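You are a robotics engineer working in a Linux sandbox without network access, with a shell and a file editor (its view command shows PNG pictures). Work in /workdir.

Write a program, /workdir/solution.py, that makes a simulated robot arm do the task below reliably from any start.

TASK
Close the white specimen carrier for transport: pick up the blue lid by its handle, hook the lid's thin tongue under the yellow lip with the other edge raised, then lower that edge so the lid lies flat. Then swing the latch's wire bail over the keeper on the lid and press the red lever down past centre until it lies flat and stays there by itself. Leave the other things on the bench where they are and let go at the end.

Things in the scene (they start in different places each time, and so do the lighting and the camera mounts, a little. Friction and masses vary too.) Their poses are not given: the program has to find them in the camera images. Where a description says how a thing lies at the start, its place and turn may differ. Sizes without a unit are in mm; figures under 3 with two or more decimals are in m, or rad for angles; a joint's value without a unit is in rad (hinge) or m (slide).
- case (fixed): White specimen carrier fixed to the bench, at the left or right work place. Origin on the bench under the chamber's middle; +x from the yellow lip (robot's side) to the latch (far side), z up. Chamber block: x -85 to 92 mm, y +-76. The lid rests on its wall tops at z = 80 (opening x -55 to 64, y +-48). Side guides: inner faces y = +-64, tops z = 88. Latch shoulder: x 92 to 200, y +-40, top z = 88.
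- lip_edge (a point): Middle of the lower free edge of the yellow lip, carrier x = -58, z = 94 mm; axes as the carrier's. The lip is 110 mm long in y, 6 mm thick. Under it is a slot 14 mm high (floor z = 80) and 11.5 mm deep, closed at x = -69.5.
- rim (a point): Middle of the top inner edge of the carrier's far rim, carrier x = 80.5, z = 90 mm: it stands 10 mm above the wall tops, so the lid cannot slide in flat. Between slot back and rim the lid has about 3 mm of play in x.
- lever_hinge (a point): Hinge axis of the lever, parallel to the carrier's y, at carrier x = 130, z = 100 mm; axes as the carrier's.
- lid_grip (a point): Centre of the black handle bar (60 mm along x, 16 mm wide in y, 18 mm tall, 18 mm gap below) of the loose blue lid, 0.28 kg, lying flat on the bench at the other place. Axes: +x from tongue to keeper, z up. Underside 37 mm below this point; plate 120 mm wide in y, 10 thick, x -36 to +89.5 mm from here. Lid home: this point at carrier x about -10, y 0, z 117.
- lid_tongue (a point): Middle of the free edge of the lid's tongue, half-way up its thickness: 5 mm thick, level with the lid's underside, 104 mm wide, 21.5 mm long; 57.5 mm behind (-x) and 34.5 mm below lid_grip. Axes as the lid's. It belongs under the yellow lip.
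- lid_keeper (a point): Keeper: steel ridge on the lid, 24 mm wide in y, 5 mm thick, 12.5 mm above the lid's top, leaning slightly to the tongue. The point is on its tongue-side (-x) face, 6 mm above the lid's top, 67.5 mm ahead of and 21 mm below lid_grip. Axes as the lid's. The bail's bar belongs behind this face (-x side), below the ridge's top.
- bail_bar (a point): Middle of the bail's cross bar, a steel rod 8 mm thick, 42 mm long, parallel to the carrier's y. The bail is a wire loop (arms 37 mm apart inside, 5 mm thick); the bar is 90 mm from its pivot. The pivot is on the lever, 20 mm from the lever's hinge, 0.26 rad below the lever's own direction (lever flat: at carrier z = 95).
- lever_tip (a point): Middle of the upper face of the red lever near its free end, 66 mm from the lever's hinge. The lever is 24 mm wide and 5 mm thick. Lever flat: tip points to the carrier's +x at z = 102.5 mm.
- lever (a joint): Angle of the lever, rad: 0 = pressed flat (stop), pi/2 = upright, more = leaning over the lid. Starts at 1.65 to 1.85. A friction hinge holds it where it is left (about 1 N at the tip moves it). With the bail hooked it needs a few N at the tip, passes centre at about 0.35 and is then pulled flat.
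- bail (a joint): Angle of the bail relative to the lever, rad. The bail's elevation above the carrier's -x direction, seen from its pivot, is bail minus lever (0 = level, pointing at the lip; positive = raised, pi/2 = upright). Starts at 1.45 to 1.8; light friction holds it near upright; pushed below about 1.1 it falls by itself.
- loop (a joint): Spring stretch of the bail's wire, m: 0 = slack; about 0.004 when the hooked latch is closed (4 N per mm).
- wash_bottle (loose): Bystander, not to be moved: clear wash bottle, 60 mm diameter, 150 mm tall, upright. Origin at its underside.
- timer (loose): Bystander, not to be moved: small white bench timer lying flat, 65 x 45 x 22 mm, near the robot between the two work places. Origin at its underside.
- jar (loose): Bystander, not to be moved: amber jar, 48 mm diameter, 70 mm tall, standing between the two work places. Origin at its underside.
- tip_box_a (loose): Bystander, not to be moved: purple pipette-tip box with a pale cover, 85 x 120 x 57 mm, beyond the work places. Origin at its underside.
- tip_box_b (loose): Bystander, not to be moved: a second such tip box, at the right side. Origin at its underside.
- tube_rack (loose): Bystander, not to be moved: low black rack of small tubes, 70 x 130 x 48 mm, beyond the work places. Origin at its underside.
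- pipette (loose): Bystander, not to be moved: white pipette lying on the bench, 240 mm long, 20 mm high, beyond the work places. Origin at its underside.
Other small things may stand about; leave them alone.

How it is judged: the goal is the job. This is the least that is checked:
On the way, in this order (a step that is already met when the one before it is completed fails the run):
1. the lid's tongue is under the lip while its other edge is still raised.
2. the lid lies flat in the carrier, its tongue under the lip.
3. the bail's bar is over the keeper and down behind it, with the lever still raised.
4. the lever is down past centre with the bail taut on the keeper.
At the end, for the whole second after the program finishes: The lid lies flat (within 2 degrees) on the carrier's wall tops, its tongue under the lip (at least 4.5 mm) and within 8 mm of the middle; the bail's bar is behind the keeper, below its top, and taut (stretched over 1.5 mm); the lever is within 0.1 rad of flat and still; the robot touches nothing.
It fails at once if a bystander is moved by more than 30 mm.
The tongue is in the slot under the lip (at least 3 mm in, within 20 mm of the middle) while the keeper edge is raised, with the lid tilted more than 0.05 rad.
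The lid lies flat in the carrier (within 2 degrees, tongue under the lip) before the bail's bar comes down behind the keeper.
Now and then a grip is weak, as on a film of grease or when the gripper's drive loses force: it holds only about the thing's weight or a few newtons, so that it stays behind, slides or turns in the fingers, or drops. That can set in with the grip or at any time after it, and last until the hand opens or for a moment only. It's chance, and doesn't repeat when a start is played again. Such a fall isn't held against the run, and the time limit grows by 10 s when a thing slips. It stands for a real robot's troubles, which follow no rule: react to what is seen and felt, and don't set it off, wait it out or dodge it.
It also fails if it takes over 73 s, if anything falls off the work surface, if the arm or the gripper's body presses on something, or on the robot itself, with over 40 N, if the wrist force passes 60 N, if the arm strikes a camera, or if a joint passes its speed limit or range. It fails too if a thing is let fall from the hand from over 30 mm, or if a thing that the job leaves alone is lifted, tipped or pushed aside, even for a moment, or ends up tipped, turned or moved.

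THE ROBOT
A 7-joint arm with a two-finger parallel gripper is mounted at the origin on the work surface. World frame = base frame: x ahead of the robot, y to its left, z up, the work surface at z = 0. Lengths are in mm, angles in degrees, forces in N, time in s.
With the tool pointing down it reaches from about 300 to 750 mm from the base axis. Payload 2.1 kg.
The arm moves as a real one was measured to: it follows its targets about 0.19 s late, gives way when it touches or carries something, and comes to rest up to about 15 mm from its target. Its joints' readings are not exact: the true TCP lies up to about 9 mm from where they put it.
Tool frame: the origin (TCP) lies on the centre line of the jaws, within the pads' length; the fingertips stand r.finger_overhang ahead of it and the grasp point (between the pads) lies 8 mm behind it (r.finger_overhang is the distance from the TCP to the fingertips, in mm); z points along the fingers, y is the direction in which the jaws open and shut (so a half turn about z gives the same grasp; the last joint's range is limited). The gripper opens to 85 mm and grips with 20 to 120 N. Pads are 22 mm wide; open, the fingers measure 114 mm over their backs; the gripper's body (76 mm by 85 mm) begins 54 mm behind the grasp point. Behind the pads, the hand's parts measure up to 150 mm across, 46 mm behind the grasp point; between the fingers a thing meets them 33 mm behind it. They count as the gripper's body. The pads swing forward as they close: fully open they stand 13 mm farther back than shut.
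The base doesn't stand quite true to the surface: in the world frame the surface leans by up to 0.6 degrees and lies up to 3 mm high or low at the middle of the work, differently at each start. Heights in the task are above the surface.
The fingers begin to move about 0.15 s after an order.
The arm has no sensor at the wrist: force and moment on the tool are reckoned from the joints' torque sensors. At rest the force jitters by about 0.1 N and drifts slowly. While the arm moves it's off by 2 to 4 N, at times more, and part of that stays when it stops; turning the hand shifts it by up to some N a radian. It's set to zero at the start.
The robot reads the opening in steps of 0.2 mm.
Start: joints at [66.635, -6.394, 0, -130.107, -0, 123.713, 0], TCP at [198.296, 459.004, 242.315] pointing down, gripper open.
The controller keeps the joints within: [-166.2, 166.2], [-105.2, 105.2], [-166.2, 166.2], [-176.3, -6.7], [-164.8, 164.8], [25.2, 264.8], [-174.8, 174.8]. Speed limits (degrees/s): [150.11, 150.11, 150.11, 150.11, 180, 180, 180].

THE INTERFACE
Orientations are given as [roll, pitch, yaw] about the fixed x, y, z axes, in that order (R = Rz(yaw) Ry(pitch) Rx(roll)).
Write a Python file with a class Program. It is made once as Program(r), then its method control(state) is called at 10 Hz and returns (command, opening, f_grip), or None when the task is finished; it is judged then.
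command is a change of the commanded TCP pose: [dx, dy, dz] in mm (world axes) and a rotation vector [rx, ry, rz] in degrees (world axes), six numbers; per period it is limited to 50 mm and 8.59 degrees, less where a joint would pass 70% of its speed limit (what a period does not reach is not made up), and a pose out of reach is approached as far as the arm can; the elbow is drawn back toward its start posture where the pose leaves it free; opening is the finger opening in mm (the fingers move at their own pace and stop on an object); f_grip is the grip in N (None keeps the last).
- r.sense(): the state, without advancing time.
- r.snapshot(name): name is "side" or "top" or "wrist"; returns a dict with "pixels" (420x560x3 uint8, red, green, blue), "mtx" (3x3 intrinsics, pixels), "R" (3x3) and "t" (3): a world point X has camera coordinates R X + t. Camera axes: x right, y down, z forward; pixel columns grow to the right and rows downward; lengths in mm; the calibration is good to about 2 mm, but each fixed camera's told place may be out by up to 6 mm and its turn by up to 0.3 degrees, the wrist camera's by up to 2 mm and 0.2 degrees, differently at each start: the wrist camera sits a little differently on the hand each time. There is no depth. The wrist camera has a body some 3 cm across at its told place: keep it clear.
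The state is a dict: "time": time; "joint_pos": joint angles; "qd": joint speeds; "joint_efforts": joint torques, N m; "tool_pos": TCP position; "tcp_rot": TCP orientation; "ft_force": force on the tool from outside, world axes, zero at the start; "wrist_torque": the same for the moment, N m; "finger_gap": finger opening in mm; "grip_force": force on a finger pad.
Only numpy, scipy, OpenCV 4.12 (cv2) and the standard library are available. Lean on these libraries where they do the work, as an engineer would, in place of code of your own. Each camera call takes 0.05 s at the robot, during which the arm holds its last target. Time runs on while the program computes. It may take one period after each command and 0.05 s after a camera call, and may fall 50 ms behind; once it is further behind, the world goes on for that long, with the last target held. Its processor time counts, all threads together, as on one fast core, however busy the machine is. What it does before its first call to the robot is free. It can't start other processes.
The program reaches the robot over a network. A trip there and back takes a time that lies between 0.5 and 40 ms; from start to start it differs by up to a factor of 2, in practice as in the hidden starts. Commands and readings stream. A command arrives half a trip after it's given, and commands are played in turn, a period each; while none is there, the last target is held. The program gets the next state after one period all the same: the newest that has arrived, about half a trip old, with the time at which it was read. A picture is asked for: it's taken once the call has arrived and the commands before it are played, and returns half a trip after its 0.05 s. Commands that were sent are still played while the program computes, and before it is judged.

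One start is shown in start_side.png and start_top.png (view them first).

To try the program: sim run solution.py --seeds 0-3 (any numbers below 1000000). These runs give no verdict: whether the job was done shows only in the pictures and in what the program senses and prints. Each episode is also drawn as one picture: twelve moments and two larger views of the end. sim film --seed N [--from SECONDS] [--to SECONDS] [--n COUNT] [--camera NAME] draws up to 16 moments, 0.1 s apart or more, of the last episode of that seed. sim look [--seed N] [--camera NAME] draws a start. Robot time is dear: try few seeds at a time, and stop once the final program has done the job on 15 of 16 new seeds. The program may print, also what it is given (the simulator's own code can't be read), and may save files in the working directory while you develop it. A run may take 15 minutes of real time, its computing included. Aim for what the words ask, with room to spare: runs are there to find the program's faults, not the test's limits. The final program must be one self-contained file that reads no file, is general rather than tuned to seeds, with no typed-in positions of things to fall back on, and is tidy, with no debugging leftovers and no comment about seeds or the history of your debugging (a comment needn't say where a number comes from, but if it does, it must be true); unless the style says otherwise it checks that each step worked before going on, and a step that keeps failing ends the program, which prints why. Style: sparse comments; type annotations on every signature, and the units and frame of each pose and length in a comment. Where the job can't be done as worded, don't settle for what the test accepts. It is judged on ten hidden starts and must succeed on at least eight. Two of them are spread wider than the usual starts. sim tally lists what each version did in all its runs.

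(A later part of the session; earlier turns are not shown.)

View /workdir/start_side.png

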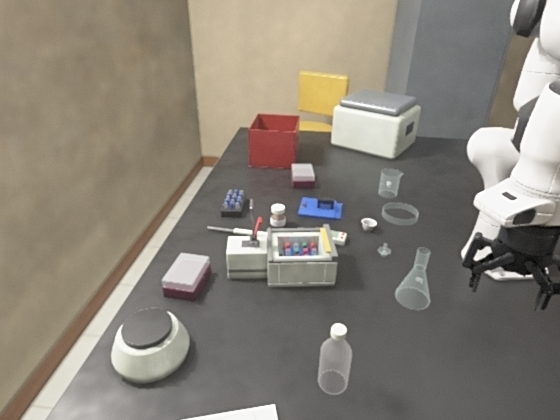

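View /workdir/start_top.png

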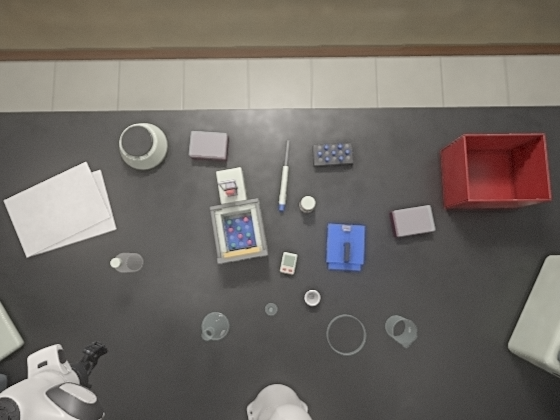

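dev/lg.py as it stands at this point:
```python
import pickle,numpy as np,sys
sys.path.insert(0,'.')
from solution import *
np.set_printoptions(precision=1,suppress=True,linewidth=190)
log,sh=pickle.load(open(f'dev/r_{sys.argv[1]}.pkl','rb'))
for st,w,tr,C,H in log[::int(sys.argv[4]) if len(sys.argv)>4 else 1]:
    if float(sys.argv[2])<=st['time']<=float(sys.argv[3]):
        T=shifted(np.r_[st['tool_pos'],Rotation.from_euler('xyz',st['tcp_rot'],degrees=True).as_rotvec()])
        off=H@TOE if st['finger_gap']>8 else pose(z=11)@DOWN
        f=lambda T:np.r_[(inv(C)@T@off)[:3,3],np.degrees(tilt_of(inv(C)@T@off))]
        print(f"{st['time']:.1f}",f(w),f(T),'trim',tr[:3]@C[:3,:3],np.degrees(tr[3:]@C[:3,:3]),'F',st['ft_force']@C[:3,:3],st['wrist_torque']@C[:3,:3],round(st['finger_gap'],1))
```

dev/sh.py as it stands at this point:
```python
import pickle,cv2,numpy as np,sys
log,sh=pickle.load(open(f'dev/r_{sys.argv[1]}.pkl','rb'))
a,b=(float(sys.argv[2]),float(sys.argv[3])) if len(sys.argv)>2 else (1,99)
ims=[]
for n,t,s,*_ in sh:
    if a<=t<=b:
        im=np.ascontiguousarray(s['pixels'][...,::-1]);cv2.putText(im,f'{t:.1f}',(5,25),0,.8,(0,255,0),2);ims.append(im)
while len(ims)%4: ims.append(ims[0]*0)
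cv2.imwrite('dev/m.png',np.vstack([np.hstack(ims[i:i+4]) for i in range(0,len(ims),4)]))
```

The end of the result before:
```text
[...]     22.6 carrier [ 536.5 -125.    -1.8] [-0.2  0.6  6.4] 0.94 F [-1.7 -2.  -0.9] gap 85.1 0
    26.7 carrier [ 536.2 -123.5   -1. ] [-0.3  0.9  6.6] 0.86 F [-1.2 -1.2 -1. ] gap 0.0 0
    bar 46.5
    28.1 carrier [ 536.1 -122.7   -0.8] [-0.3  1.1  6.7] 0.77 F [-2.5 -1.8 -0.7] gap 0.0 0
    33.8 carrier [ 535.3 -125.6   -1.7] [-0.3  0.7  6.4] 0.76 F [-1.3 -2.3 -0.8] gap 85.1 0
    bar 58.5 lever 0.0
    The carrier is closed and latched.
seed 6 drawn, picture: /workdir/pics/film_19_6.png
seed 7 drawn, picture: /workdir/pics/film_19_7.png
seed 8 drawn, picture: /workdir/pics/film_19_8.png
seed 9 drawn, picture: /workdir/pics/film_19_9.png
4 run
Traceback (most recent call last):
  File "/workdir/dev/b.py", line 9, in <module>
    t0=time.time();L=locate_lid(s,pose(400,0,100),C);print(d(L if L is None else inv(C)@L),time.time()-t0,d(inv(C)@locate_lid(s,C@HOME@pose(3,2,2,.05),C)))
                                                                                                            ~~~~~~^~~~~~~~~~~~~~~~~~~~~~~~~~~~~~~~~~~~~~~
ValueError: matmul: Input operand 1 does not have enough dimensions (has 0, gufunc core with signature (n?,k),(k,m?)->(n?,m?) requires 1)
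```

```bash
cd /workdir; python3 dev/lg.py 13756.39 21 26 2 | cut -c1-150; for a in "13647.07 18 21.2" "13646.72 16 18.6" "13646.54 17.3 22" "13755.91 26 28.5"; do echo; python3 dev/lg.py $a 2| cut -c1-150; done; python3 dev/sh.py 13756.39 14 32
```

View /workdir/dev/m.png

```text
21.1 [-50.1  -2.5  79.9   4.9] [-49.7  -2.6  80.    5.2] trim [7.5 1.7 0.2] [-0.4 -0.8 -0.3] F [ 0.9 -3.2 -0.1] [-0.4 -0.   0.4] 56.1
21.4 [-50.1  -2.5  79.9   4.9] [-48.6  -2.4  79.2   5.2] trim [7.5 1.7 0.2] [-0.4 -0.6 -0.3] F [ 1.2 -3.1  0.6] [-0.5 -0.   0.5] 39.1
21.6 [-50.1  -2.5  79.9   4.9] [-47.5  -0.9  79.5   5.3] trim [7.5 1.7 0.2] [-0.5 -0.5 -0.4] F [ 0.9 -2.4 -1.5] [-0.5  0.1  0.4] 14.5
21.8 [-50.1  -2.5  79.9   4.9] [-47.6  -0.7  79.4   5.3] trim [7.5 1.7 0.2] [-0.5 -0.3 -0.4] F [ 1.1 -1.9  1.3] [-0.4  0.1  0.5] 14.5
21.9 [-51.5  -2.2  77.7   8.2] [-50.1  -2.5  79.9   4.9] trim [6.6 1.  0.2] [-0.5 -0.2 -0.4] F [ 0.9 -1.9  1.2] [-0.4  0.1  0.5] 14.5
22.1 [-50.1  -0.   75.   12. ] [-48.3  -2.4  79.2   5.5] trim [6.1 0.6 0.2] [-0.5 -0.1 -0.4] F [-0.6 -3.   4.5] [-0.6  0.8  0.3] 14.5
22.4 [-51.8  -0.   75.   12. ] [-41.    0.3  78.7   9.2] trim [4.  0.3 0.2] [-0.4 -0.2 -0.4] F [-0.6 -3.3  6.3] [-0.4  0.9  0.3] 14.5
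22.6 [-56.3  -0.   75.   12. ] [-41.    1.2  79.1  11.1] trim [-0.  -0.3  0.2] [-0.2 -0.6 -0.3] F [ 1. -3.  5.] [-0.3  0.2  0.3] 14.5
22.8 [-61.8  -0.   75.   12. ] [-41.8   1.4  79.1  12.1] trim [-4.4 -0.8  0.2] [-0.1 -0.7 -0.2] F [ 4.  -2.2  4.9] [-0.2 -0.4  0.4] 14.5
22.9 [-66.3  -0.   75.   12. ] [-48.3   1.6  79.2  12.5] trim [-8.4 -1.4  0.2] [-0.1 -0.5 -0.2] F [ 3.7 -2.7  6.6] [-0.5 -0.3  0.4] 14.5
23.1 [-68.  -0.  75.  12.] [-57.2   1.6  79.7  12.6] trim [-10.9  -2.    0.2] [-0.2 -0.3 -0.2] F [ 7.1 -2.8  4.8] [-0.6 -1.4  0.6] 14.5
23.4 [-70.8  -0.   75.   12. ] [-57.5   1.6  80.   13.3] trim [-10.9  -2.7   0.2] [-0.3  0.2 -0.3] F [ 8.2 -2.7  4.9] [-0.7 -1.7  0.5] 14.5
23.6 [-75.2  -0.   75.   12. ] [-57.7   1.6  80.2  13.3] trim [-10.9  -3.3   0.2] [-0.4  0.7 -0.4] F [ 9.3 -2.   4.1] [-0.5 -2.   0.5] 14.5
23.8 [-76.  -0.  75.  12.] [-58.    1.5  80.5  13.3] trim [-10.9  -4.    0.2] [-0.5  1.2 -0.5] F [11.1 -1.8  2.9] [-0.4 -2.6  0.6] 14.5
23.9 [-76.  -0.  75.  12.] [-58.1   1.5  80.6  13.3] trim [-10.9  -4.6   0.2] [-0.7  1.7 -0.6] F [11.4 -1.4  2.5] [-0.3 -2.7  0.6] 14.5
24.1 [-76.9  -0.   75.   12. ] [-58.1   1.5  80.6  13.3] trim [-10.9  -5.2   0.2] [-0.8  2.3 -0.7] F [11.4 -1.4  2.4] [-0.3 -2.7  0.6] 14.5
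24.4 [-81.1  -0.   75.   12. ] [-58.1   1.5  80.6  13.3] trim [-10.9  -5.8   0.2] [-0.9  2.8 -0.8] F [11.5 -1.4  2.4] [-0.3 -2.7  0.6] 14.5
24.6 [-82.  -0.  75.  12.] [-58.3   1.4  80.6  13.3] trim [-10.9  -6.4   0.2] [-1.   2.8 -0.9] F [12.4 -0.9  2.5] [-0.1 -3.1  0.6] 14.5
24.8 [-82.  -0.  75.  12.] [-58.4   1.3  80.7  13.3] trim [-10.9  -6.9   0.2] [-1.1  2.8 -1. ] F [13.1 -0.7  2. ] [-0.  -3.2  0.6] 14.5
24.9 [-82.9  -0.   75.   12. ] [-58.4   1.4  80.7  13.3] trim [-10.9  -7.5   0.2] [-1.2  2.8 -1.1] F [13.2 -0.9  2.2] [-0.1 -3.3  0.7] 14.5
25.1 [-87.1  -0.   75.   12. ] [-58.4   1.4  80.8  13.3] trim [-10.9  -8.    0.2] [-1.3  2.8 -1.1] F [13.5 -0.9  2.2] [-0.2 -3.3  0.7] 14.5
25.4 [-88.  -0.  75.  12.] [-58.6   1.4  80.9  13.3] trim [-10.9  -8.5   0.2] [-1.4  2.8 -1.2] F [14.6 -0.7  1.9] [-0.1 -3.6  0.7] 14.5
25.6 [-88.  -0.  75.  12.] [-71.1  -1.7  80.8  11.9] trim [-10.9  -8.    0.2] [-1.4  2.8 -1.1] F [10.1 -0.1  0.3] [ 0.3 -2.3  0.7] 14.5
25.8 [-88.    0.   75.   11.9] [-72.1  -1.6  81.7  11.9] trim [-10.9  -7.2   0.2] [-1.3  2.7 -0.9] F [15.9  0.7 -3.6] [ 0.5 -4.1  0.9] 14.5
25.9 [-88.    0.   74.8  11.1] [-72.1  -1.6  81.7  11.9] trim [-10.9  -6.5   0.2] [-1.2  2.7 -0.8] F [15.9  0.6 -3.6] [ 0.5 -4.1  0.9] 14.5

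18.1 [-47.7  -0.7  75.5  11.9] [-45.2  -2.3  79.7  11.9] trim [ 2.1 -2.7  6.6] [-0.8 -0.8 -0.5] F [ 1.  -0.5  1.2] [-0.4  0.1 -0.2] 14.5
18.8 [-45.6  -0.1  75.1  12. ] [-45.1  -2.3  79.6  12. ] trim [ 0.9 -2.2  6.6] [-0.7 -0.8 -0.5] F [ 0.8 -0.7  1.7] [-0.4  0.2 -0.2] 14.5
19.0 [-45.6  -0.   75.   12. ] [-45.1  -2.2  79.6  11.9] trim [-0.  -1.6  6.6] [-0.7 -0.8 -0.5] F [ 0.4 -1.   2. ] [-0.4  0.3 -0.3] 14.5
19.2 [-48.5   0.   75.   12. ] [-45.1  -2.2  79.5  12. ] trim [-0.3 -0.7  6.6] [-0.7 -0.8 -0.5] F [-0.  -1.2  2.8] [-0.4  0.5 -0.2] 14.5
19.4 [-53.6   0.   75.   12. ] [-45.1  -2.2  79.4  12.1] trim [-0.6  0.2  6.6] [-0.6 -0.8 -0.4] F [ 1.  -0.9  3.4] [-0.4  0.2 -0.3] 14.5
19.6 [-59.5   0.   75.   12. ] [-45.4  -2.   79.6  12.4] trim [-1.9  1.   6.6] [-0.6 -0.7 -0.4] F [ 3.7 -2.   3.5] [-0.5 -0.7 -0.4] 14.5
19.8 [-64.7   0.   75.   12. ] [-48.4  -0.9  79.6  12.6] trim [-4.4  1.5  6.6] [-0.5 -0.5 -0.3] F [ 4.6 -0.8  3.8] [-0.  -0.9 -0.5] 14.5
20.0 [-67.6   0.   75.   12. ] [-54.4   0.6  80.   12.5] trim [-7.   1.5  6.6] [-0.4 -0.3 -0.2] F [ 6.2 -2.2  0.7] [-0.7 -1.5 -0.2] 14.5
20.2 [-68.8   0.   75.   12. ] [-59.4   1.4  80.   12.6] trim [-8.4  1.2  6.6] [-0.4 -0.   0. ] F [ 3.6 -0.3  2.1] [ 0.  -0.6 -0.4] 14.5
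20.4 [-73.2   0.   75.   12. ] [-66.7   1.8  79.9  12.3] trim [-8.4  0.8  6.6] [-0.4  0.1  0.3] F [ 2.6 -1.3  1.8] [-0.6 -0.4 -0.2] 14.5
20.6 [-76.   0.  75.  12.] [-67.7   1.9  80.2  12.3] trim [-8.4  0.3  6.6] [-0.4  0.2  0.5] F [ 6.9 -1.2  1.5] [-0.4 -1.7 -0.3] 14.5
20.8 [-76.   0.  75.  12.] [-68.1   1.8  80.4  12.3] trim [-8.4 -0.4  6.6] [-0.4  0.3  0.5] F [ 8.2 -1.5  0.6] [-0.4 -2.  -0.3] 14.5
21.0 [-76.   0.  75.  12.] [-68.1   1.8  80.4  12.4] trim [-8.4 -1.   6.6] [-0.3  0.5  0.6] F [ 8.  -1.3  0.8] [-0.4 -2.  -0.3] 14.5
21.2 [-76.    0.   74.9  11.6] [-68.1   1.8  80.4  12.4] trim [-8.4 -1.7  6.6] [-0.3  0.6  0.6] F [ 8.3 -1.3  1. ] [-0.4 -2.1 -0.3] 14.5

16.0 [-47.1  -0.   75.2  11.8] [-44.9   0.7  80.1  11.9] trim [2.7 2.1 7.8] [ 0.3 -1.4 -0.1] F [-0.2  2.5  1.9] [ 0.6  0.6 -0. ] 14.7
16.3 [-44.9  -0.   75.   12. ] [-44.9   0.7  80.1  11.9] trim [1.5 1.8 7.8] [ 0.3 -1.3 -0.1] F [-0.4  2.4  1.9] [ 0.6  0.6 -0. ] 14.7
16.5 [-46.4  -0.   75.   12. ] [-44.6   0.9  80.1  12. ] trim [0.7 1.5 7.8] [ 0.3 -1.2 -0.1] F [-0.4  2.7  2.1] [ 0.6  0.6 -0. ] 14.7
16.7 [-50.7  -0.   75.   12. ] [-44.5   0.9  80.1  12.1] trim [0.4 1.2 7.8] [ 0.3 -1.2 -0.1] F [0.1 2.9 2.2] [ 0.7  0.5 -0. ] 14.7
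16.9 [-56.4  -0.   75.   12. ] [-44.6   0.9  80.   12.2] trim [-0.4  0.9  7.8] [ 0.2 -1.2 -0.1] F [0.7 2.2 2.8] [ 0.5  0.3 -0. ] 14.7
17.1 [-62.2  -0.   75.   12. ] [-46.5   1.3  80.1  12.4] trim [-2.5  0.5  7.8] [ 0.2 -1.1 -0. ] F [1.6 3.8 2.6] [ 0.8  0.1 -0.1] 14.7
17.3 [-66.5   0.   75.   12. ] [-52.9   2.   80.2  12.3] trim [-4.6 -0.2  7.8] [ 0.1 -0.9  0. ] F [2.3 3.1 1.2] [ 0.8 -0.1 -0. ] 14.7
17.5 [-68.   0.  75.  12.] [-58.3   1.4  80.1  12.5] trim [-6.8 -0.8  7.8] [ 0.  -0.7  0. ] F [3.2 3.6 3.9] [ 0.9 -0.2 -0. ] 14.7
17.7 [-70.8  -0.   75.   12. ] [-65.1   1.3  80.5  12.4] trim [-6.8 -1.3  7.8] [-0.  -0.6 -0. ] F [3.  4.3 2. ] [ 0.9 -0.2 -0. ] 14.7
17.9 [-75.2   0.   75.   12. ] [-68.2   1.   81.   12.3] trim [-6.8 -1.7  7.8] [-0.1 -0.5 -0.1] F [ 4.4  4.6 -0.4] [ 1.  -0.7 -0. ] 14.7
18.1 [-76.   0.  75.  12.] [-68.3   1.   81.   12.4] trim [-6.8 -2.1  7.8] [-0.1 -0.4 -0.1] F [ 6.   4.4 -0.4] [ 1.  -1.2  0. ] 14.7
18.3 [-76.   0.  75.  12.] [-68.5   1.   81.2  12.5] trim [-6.8 -2.5  7.8] [-0.2 -0.2 -0.1] F [ 7.3  4.3 -1.4] [ 1.  -1.5  0. ] 14.7
18.5 [-76.    0.   75.   11.9] [-68.5   1.   81.2  12.5] trim [-6.8 -2.9  7.8] [-0.3 -0.  -0.1] F [ 7.3  4.5 -1.6] [ 1.  -1.5  0.1] 14.7

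17.5 [-46.8   0.   75.   12. ] [-46.8   1.6  80.5  11.6] trim [-0.3  3.7  5.9] [ 1.1 -0.4 -0.2] F [-2.3 -3.2  2.5] [ 0.1  0.7 -0. ] 14.5
17.7 [-48.5   0.   75.   12. ] [-46.3   2.1  80.6  11.8] trim [-0.9  3.2  5.9] [ 1.  -0.4 -0. ] F [-2.2 -2.8  2.5] [ 0.1  0.7 -0. ] 14.5
17.9 [-53.   0.  75.  12.] [-46.    2.3  80.4  11.9] trim [-1.3  2.4  5.9] [ 1.  -0.4  0.1] F [-2.3 -3.1  3.4] [ 0.1  0.6 -0. ] 14.5
18.1 [-58.9   0.   75.   12. ] [-46.2   2.4  80.6  12.2] trim [-2.4  1.6  5.9] [ 0.9 -0.4  0.2] F [-0.1 -2.6  3.7] [ 0.   0.1 -0.1] 14.5
18.3 [-64.3   0.   75.   12. ] [-48.3   2.7  80.6  12.4] trim [-4.7  0.7  5.9] [ 0.8 -0.3  0.2] F [ 1.2 -1.   3.6] [ 0.2 -0.  -0.1] 14.5
18.5 [-67.6   0.   75.   12. ] [-55.2   2.7  80.7  12.3] trim [-6.9 -0.4  5.9] [ 0.6 -0.1  0. ] F [ 1.1 -1.3  2.4] [ 0.3 -0.  -0.1] 14.5
18.7 [-68.8   0.   75.   12. ] [-56.2   2.9  81.3  12.7] trim [-8.3 -1.7  5.9] [ 0.4  0.1 -0.2] F [5.3 0.  1.3] [ 0.4 -1.4  0. ] 14.5
18.9 [-73.2   0.   75.   12. ] [-56.5   2.9  81.6  12.9] trim [-8.3 -2.9  5.9] [ 0.1  0.4 -0.4] F [6.8 1.1 0.1] [ 0.5 -1.8  0.1] 14.5
19.1 [-76.   0.  75.  12.] [-56.7   2.9  81.7  12.9] trim [-8.3 -4.   5.9] [-0.1  0.8 -0.6] F [ 8.   1.4 -0.6] [ 0.6 -2.3  0.1] 14.5
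19.3 [-76.   0.  75.  12.] [-65.8   2.2  81.2  12.5] trim [-8.3 -4.8  5.9] [-0.3  1.  -0.7] F [ 1.  -1.4  2. ] [0.2 0.1 0. ] 14.5
19.5 [-76.   0.  75.  12.] [-69.5   1.7  81.8  12.4] trim [-8.3 -5.6  5.9] [-0.5  1.1 -0.8] F [ 4.3  0.9 -1.6] [ 0.7 -1.1  0.1] 14.5
19.7 [-76.    0.   74.9  11.6] [-69.3   1.1  81.6  12.4] trim [-8.3 -6.   5.9] [-0.7  1.3 -0.8] F [ 3.3  0.8 -0.3] [ 0.7 -0.9  0.1] 14.5
19.9 [-76.    0.   74.6  10.5] [-69.3   1.1  81.6  12.4] trim [-8.3 -6.4  5.9] [-0.9  1.5 -0.9] F [ 4.1  1.5 -0.1] [ 0.8 -1.1  0.2] 14.5
20.1 [-76.    0.   74.2   8.7] [-69.4   0.4  82.   12. ] trim [-8.3 -6.4  5.9] [-1.1  1.7 -0.8] F [ 5.8  1.3 -2.2] [ 0.9 -1.9  0.2] 14.5
20.3 [-76.    0.   73.6   6.6] [-69.3  -1.7  82.   10.8] trim [-8.3 -5.4  5.9] [-1.2  2.  -0.6] F [ 6.7  1.3 -2.4] [ 0.9 -2.1  0.2] 14.5
20.5 [-76.    0.   73.1   4.4] [-69.   -2.3  81.8   8.8] trim [-8.3 -4.2  5.9] [-1.3  2.3 -0.3] F [ 6.3  0.5 -1.7] [ 1.  -1.9  0.2] 14.5
20.7 [-76.    0.   72.6   2.4] [-68.9  -3.1  81.7   6.5] trim [-8.3 -2.8  5.9] [-1.2  2.6 -0.1] F [ 4.9  0.5 -0.4] [ 0.9 -1.9  0.1] 14.5
20.9 [-76.    0.   72.2   0.9] [-68.9  -3.6  81.5   4.2] trim [-8.3 -1.3  5.9] [-1.   2.7  0.2] F [4.9 0.5 0.3] [ 0.7 -1.8  0.1] 14.5
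21.1 [-76.    0.   72.    0.1] [-69.1  -3.8  81.3   2.2] trim [-8.3  0.2  5.9] [-0.7  2.8  0.3] F [ 5. -0.  1.] [ 0.5 -1.6  0.1] 14.5
21.3 [-76.   0.  72.   0.] [-69.2  -3.9  81.    0.9] trim [-8.3  1.7  5.9] [-0.5  2.8  0.3] F [ 4.5 -1.1  1.2] [ 0.3 -1.5  0.1] 14.5
21.5 [-76.   0.  72.   0.] [-69.3  -3.8  81.    0.3] trim [-8.3  3.1  5.9] [-0.3  2.9  0.3] F [ 4.6 -1.9  1.5] [ 0.  -1.5  0.1] 14.5
21.7 [-76.   0.  72.   0.] [-69.4  -3.7  81.    0.2] trim [-8.3  4.4  5.9] [-0.1  2.9  0.2] F [ 4.8 -2.7  1.7] [-0.2 -1.5  0.2] 14.5
21.9 [-73.5   0.   75.    0. ] [-69.4  -3.6  81.    0.1] trim [-8.3  5.7  5.9] [0.1 2.9 0.1] F [ 5.2 -3.7  1.6] [-0.3 -1.5  0.2] 14.5

26.2 [-45.3  -0.   75.   12. ] [-45.2  -2.3  79.7  11.7] trim [4.9 0.8 6.2] [ 0.4 -1.3 -0.8] F [-2.7 -2.5  5.9] [-0.3  0.9 -0.1] 14.5
26.4 [-46.8  -0.   75.   12. ] [-44.2  -2.   79.9  11.9] trim [3.9 1.3 6.2] [ 0.5 -1.3 -0.9] F [-2.1 -2.4  4. ] [-0.3  0.8 -0.1] 14.5
26.6 [-50.9  -0.   75.   12. ] [-43.5  -1.6  80.   12. ] trim [3.1 1.9 6.2] [ 0.5 -1.3 -0.9] F [-1.4 -2.8  3.6] [-0.4  0.7 -0.1] 14.5
26.8 [-56.6  -0.   75.   12. ] [-43.5  -1.5  79.8  12.2] trim [1.7 2.5 6.2] [ 0.5 -1.2 -1. ] F [-0.5 -2.4  4.4] [-0.4  0.6 -0.1] 14.5
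27.0 [-62.3  -0.   75.   12. ] [-44.3  -1.3  80.1  12.6] trim [-1.1  3.   6.2] [ 0.6 -1.  -1. ] F [ 1.5 -2.7  3.4] [-0.3  0.  -0.1] 14.5
27.2 [-66.5  -0.   75.   12. ] [-49.5   0.2  80.1  12.7] trim [-4.5  3.   6.2] [ 0.6 -0.7 -1. ] F [ 2.3 -2.9  3.4] [-0.3 -0.1 -0.2] 14.5
27.4 [-68.  -0.  75.  12.] [-55.    1.   80.9  12.9] trim [-7.5  2.7  6.2] [ 0.6 -0.5 -0.9] F [ 5.2 -2.3 -0.6] [-0.3 -1.2 -0.1] 14.5
27.6 [-70.8  -0.   75.   12. ] [-55.2   1.   80.9  13.4] trim [-7.5  2.3  6.2] [ 0.6  0.1 -0.9] F [ 6.8 -2.4 -0. ] [-0.2 -1.6 -0.1] 14.5
27.8 [-75.2  -0.   75.   12. ] [-55.4   1.   81.1  13.4] trim [-7.5  1.9  6.2] [ 0.6  0.6 -0.9] F [ 8.1 -2.5 -0.8] [-0.2 -2.  -0.1] 14.5
28.0 [-76.  -0.  75.  12.] [-55.7   1.   81.3  13.5] trim [-7.5  1.6  6.2] [ 0.7  1.2 -0.8] F [ 9.9 -2.4 -1.5] [-0.2 -2.5 -0.2] 14.5
28.2 [-76.  -0.  75.  12.] [-67.1   0.8  80.5  12.4] trim [-7.5  1.3  6.2] [ 0.6  1.4 -0.7] F [ 0.7 -1.1  2.4] [-0.2  0.2 -0.1] 14.5
28.4 [-76.    0.   75.   11.9] [-68.3   1.   81.1  12.4] trim [-7.5  1.2  6.2] [ 0.6  1.6 -0.6] F [ 5.7 -2.  -0.5] [-0.3 -1.2  0. ] 14.5
```

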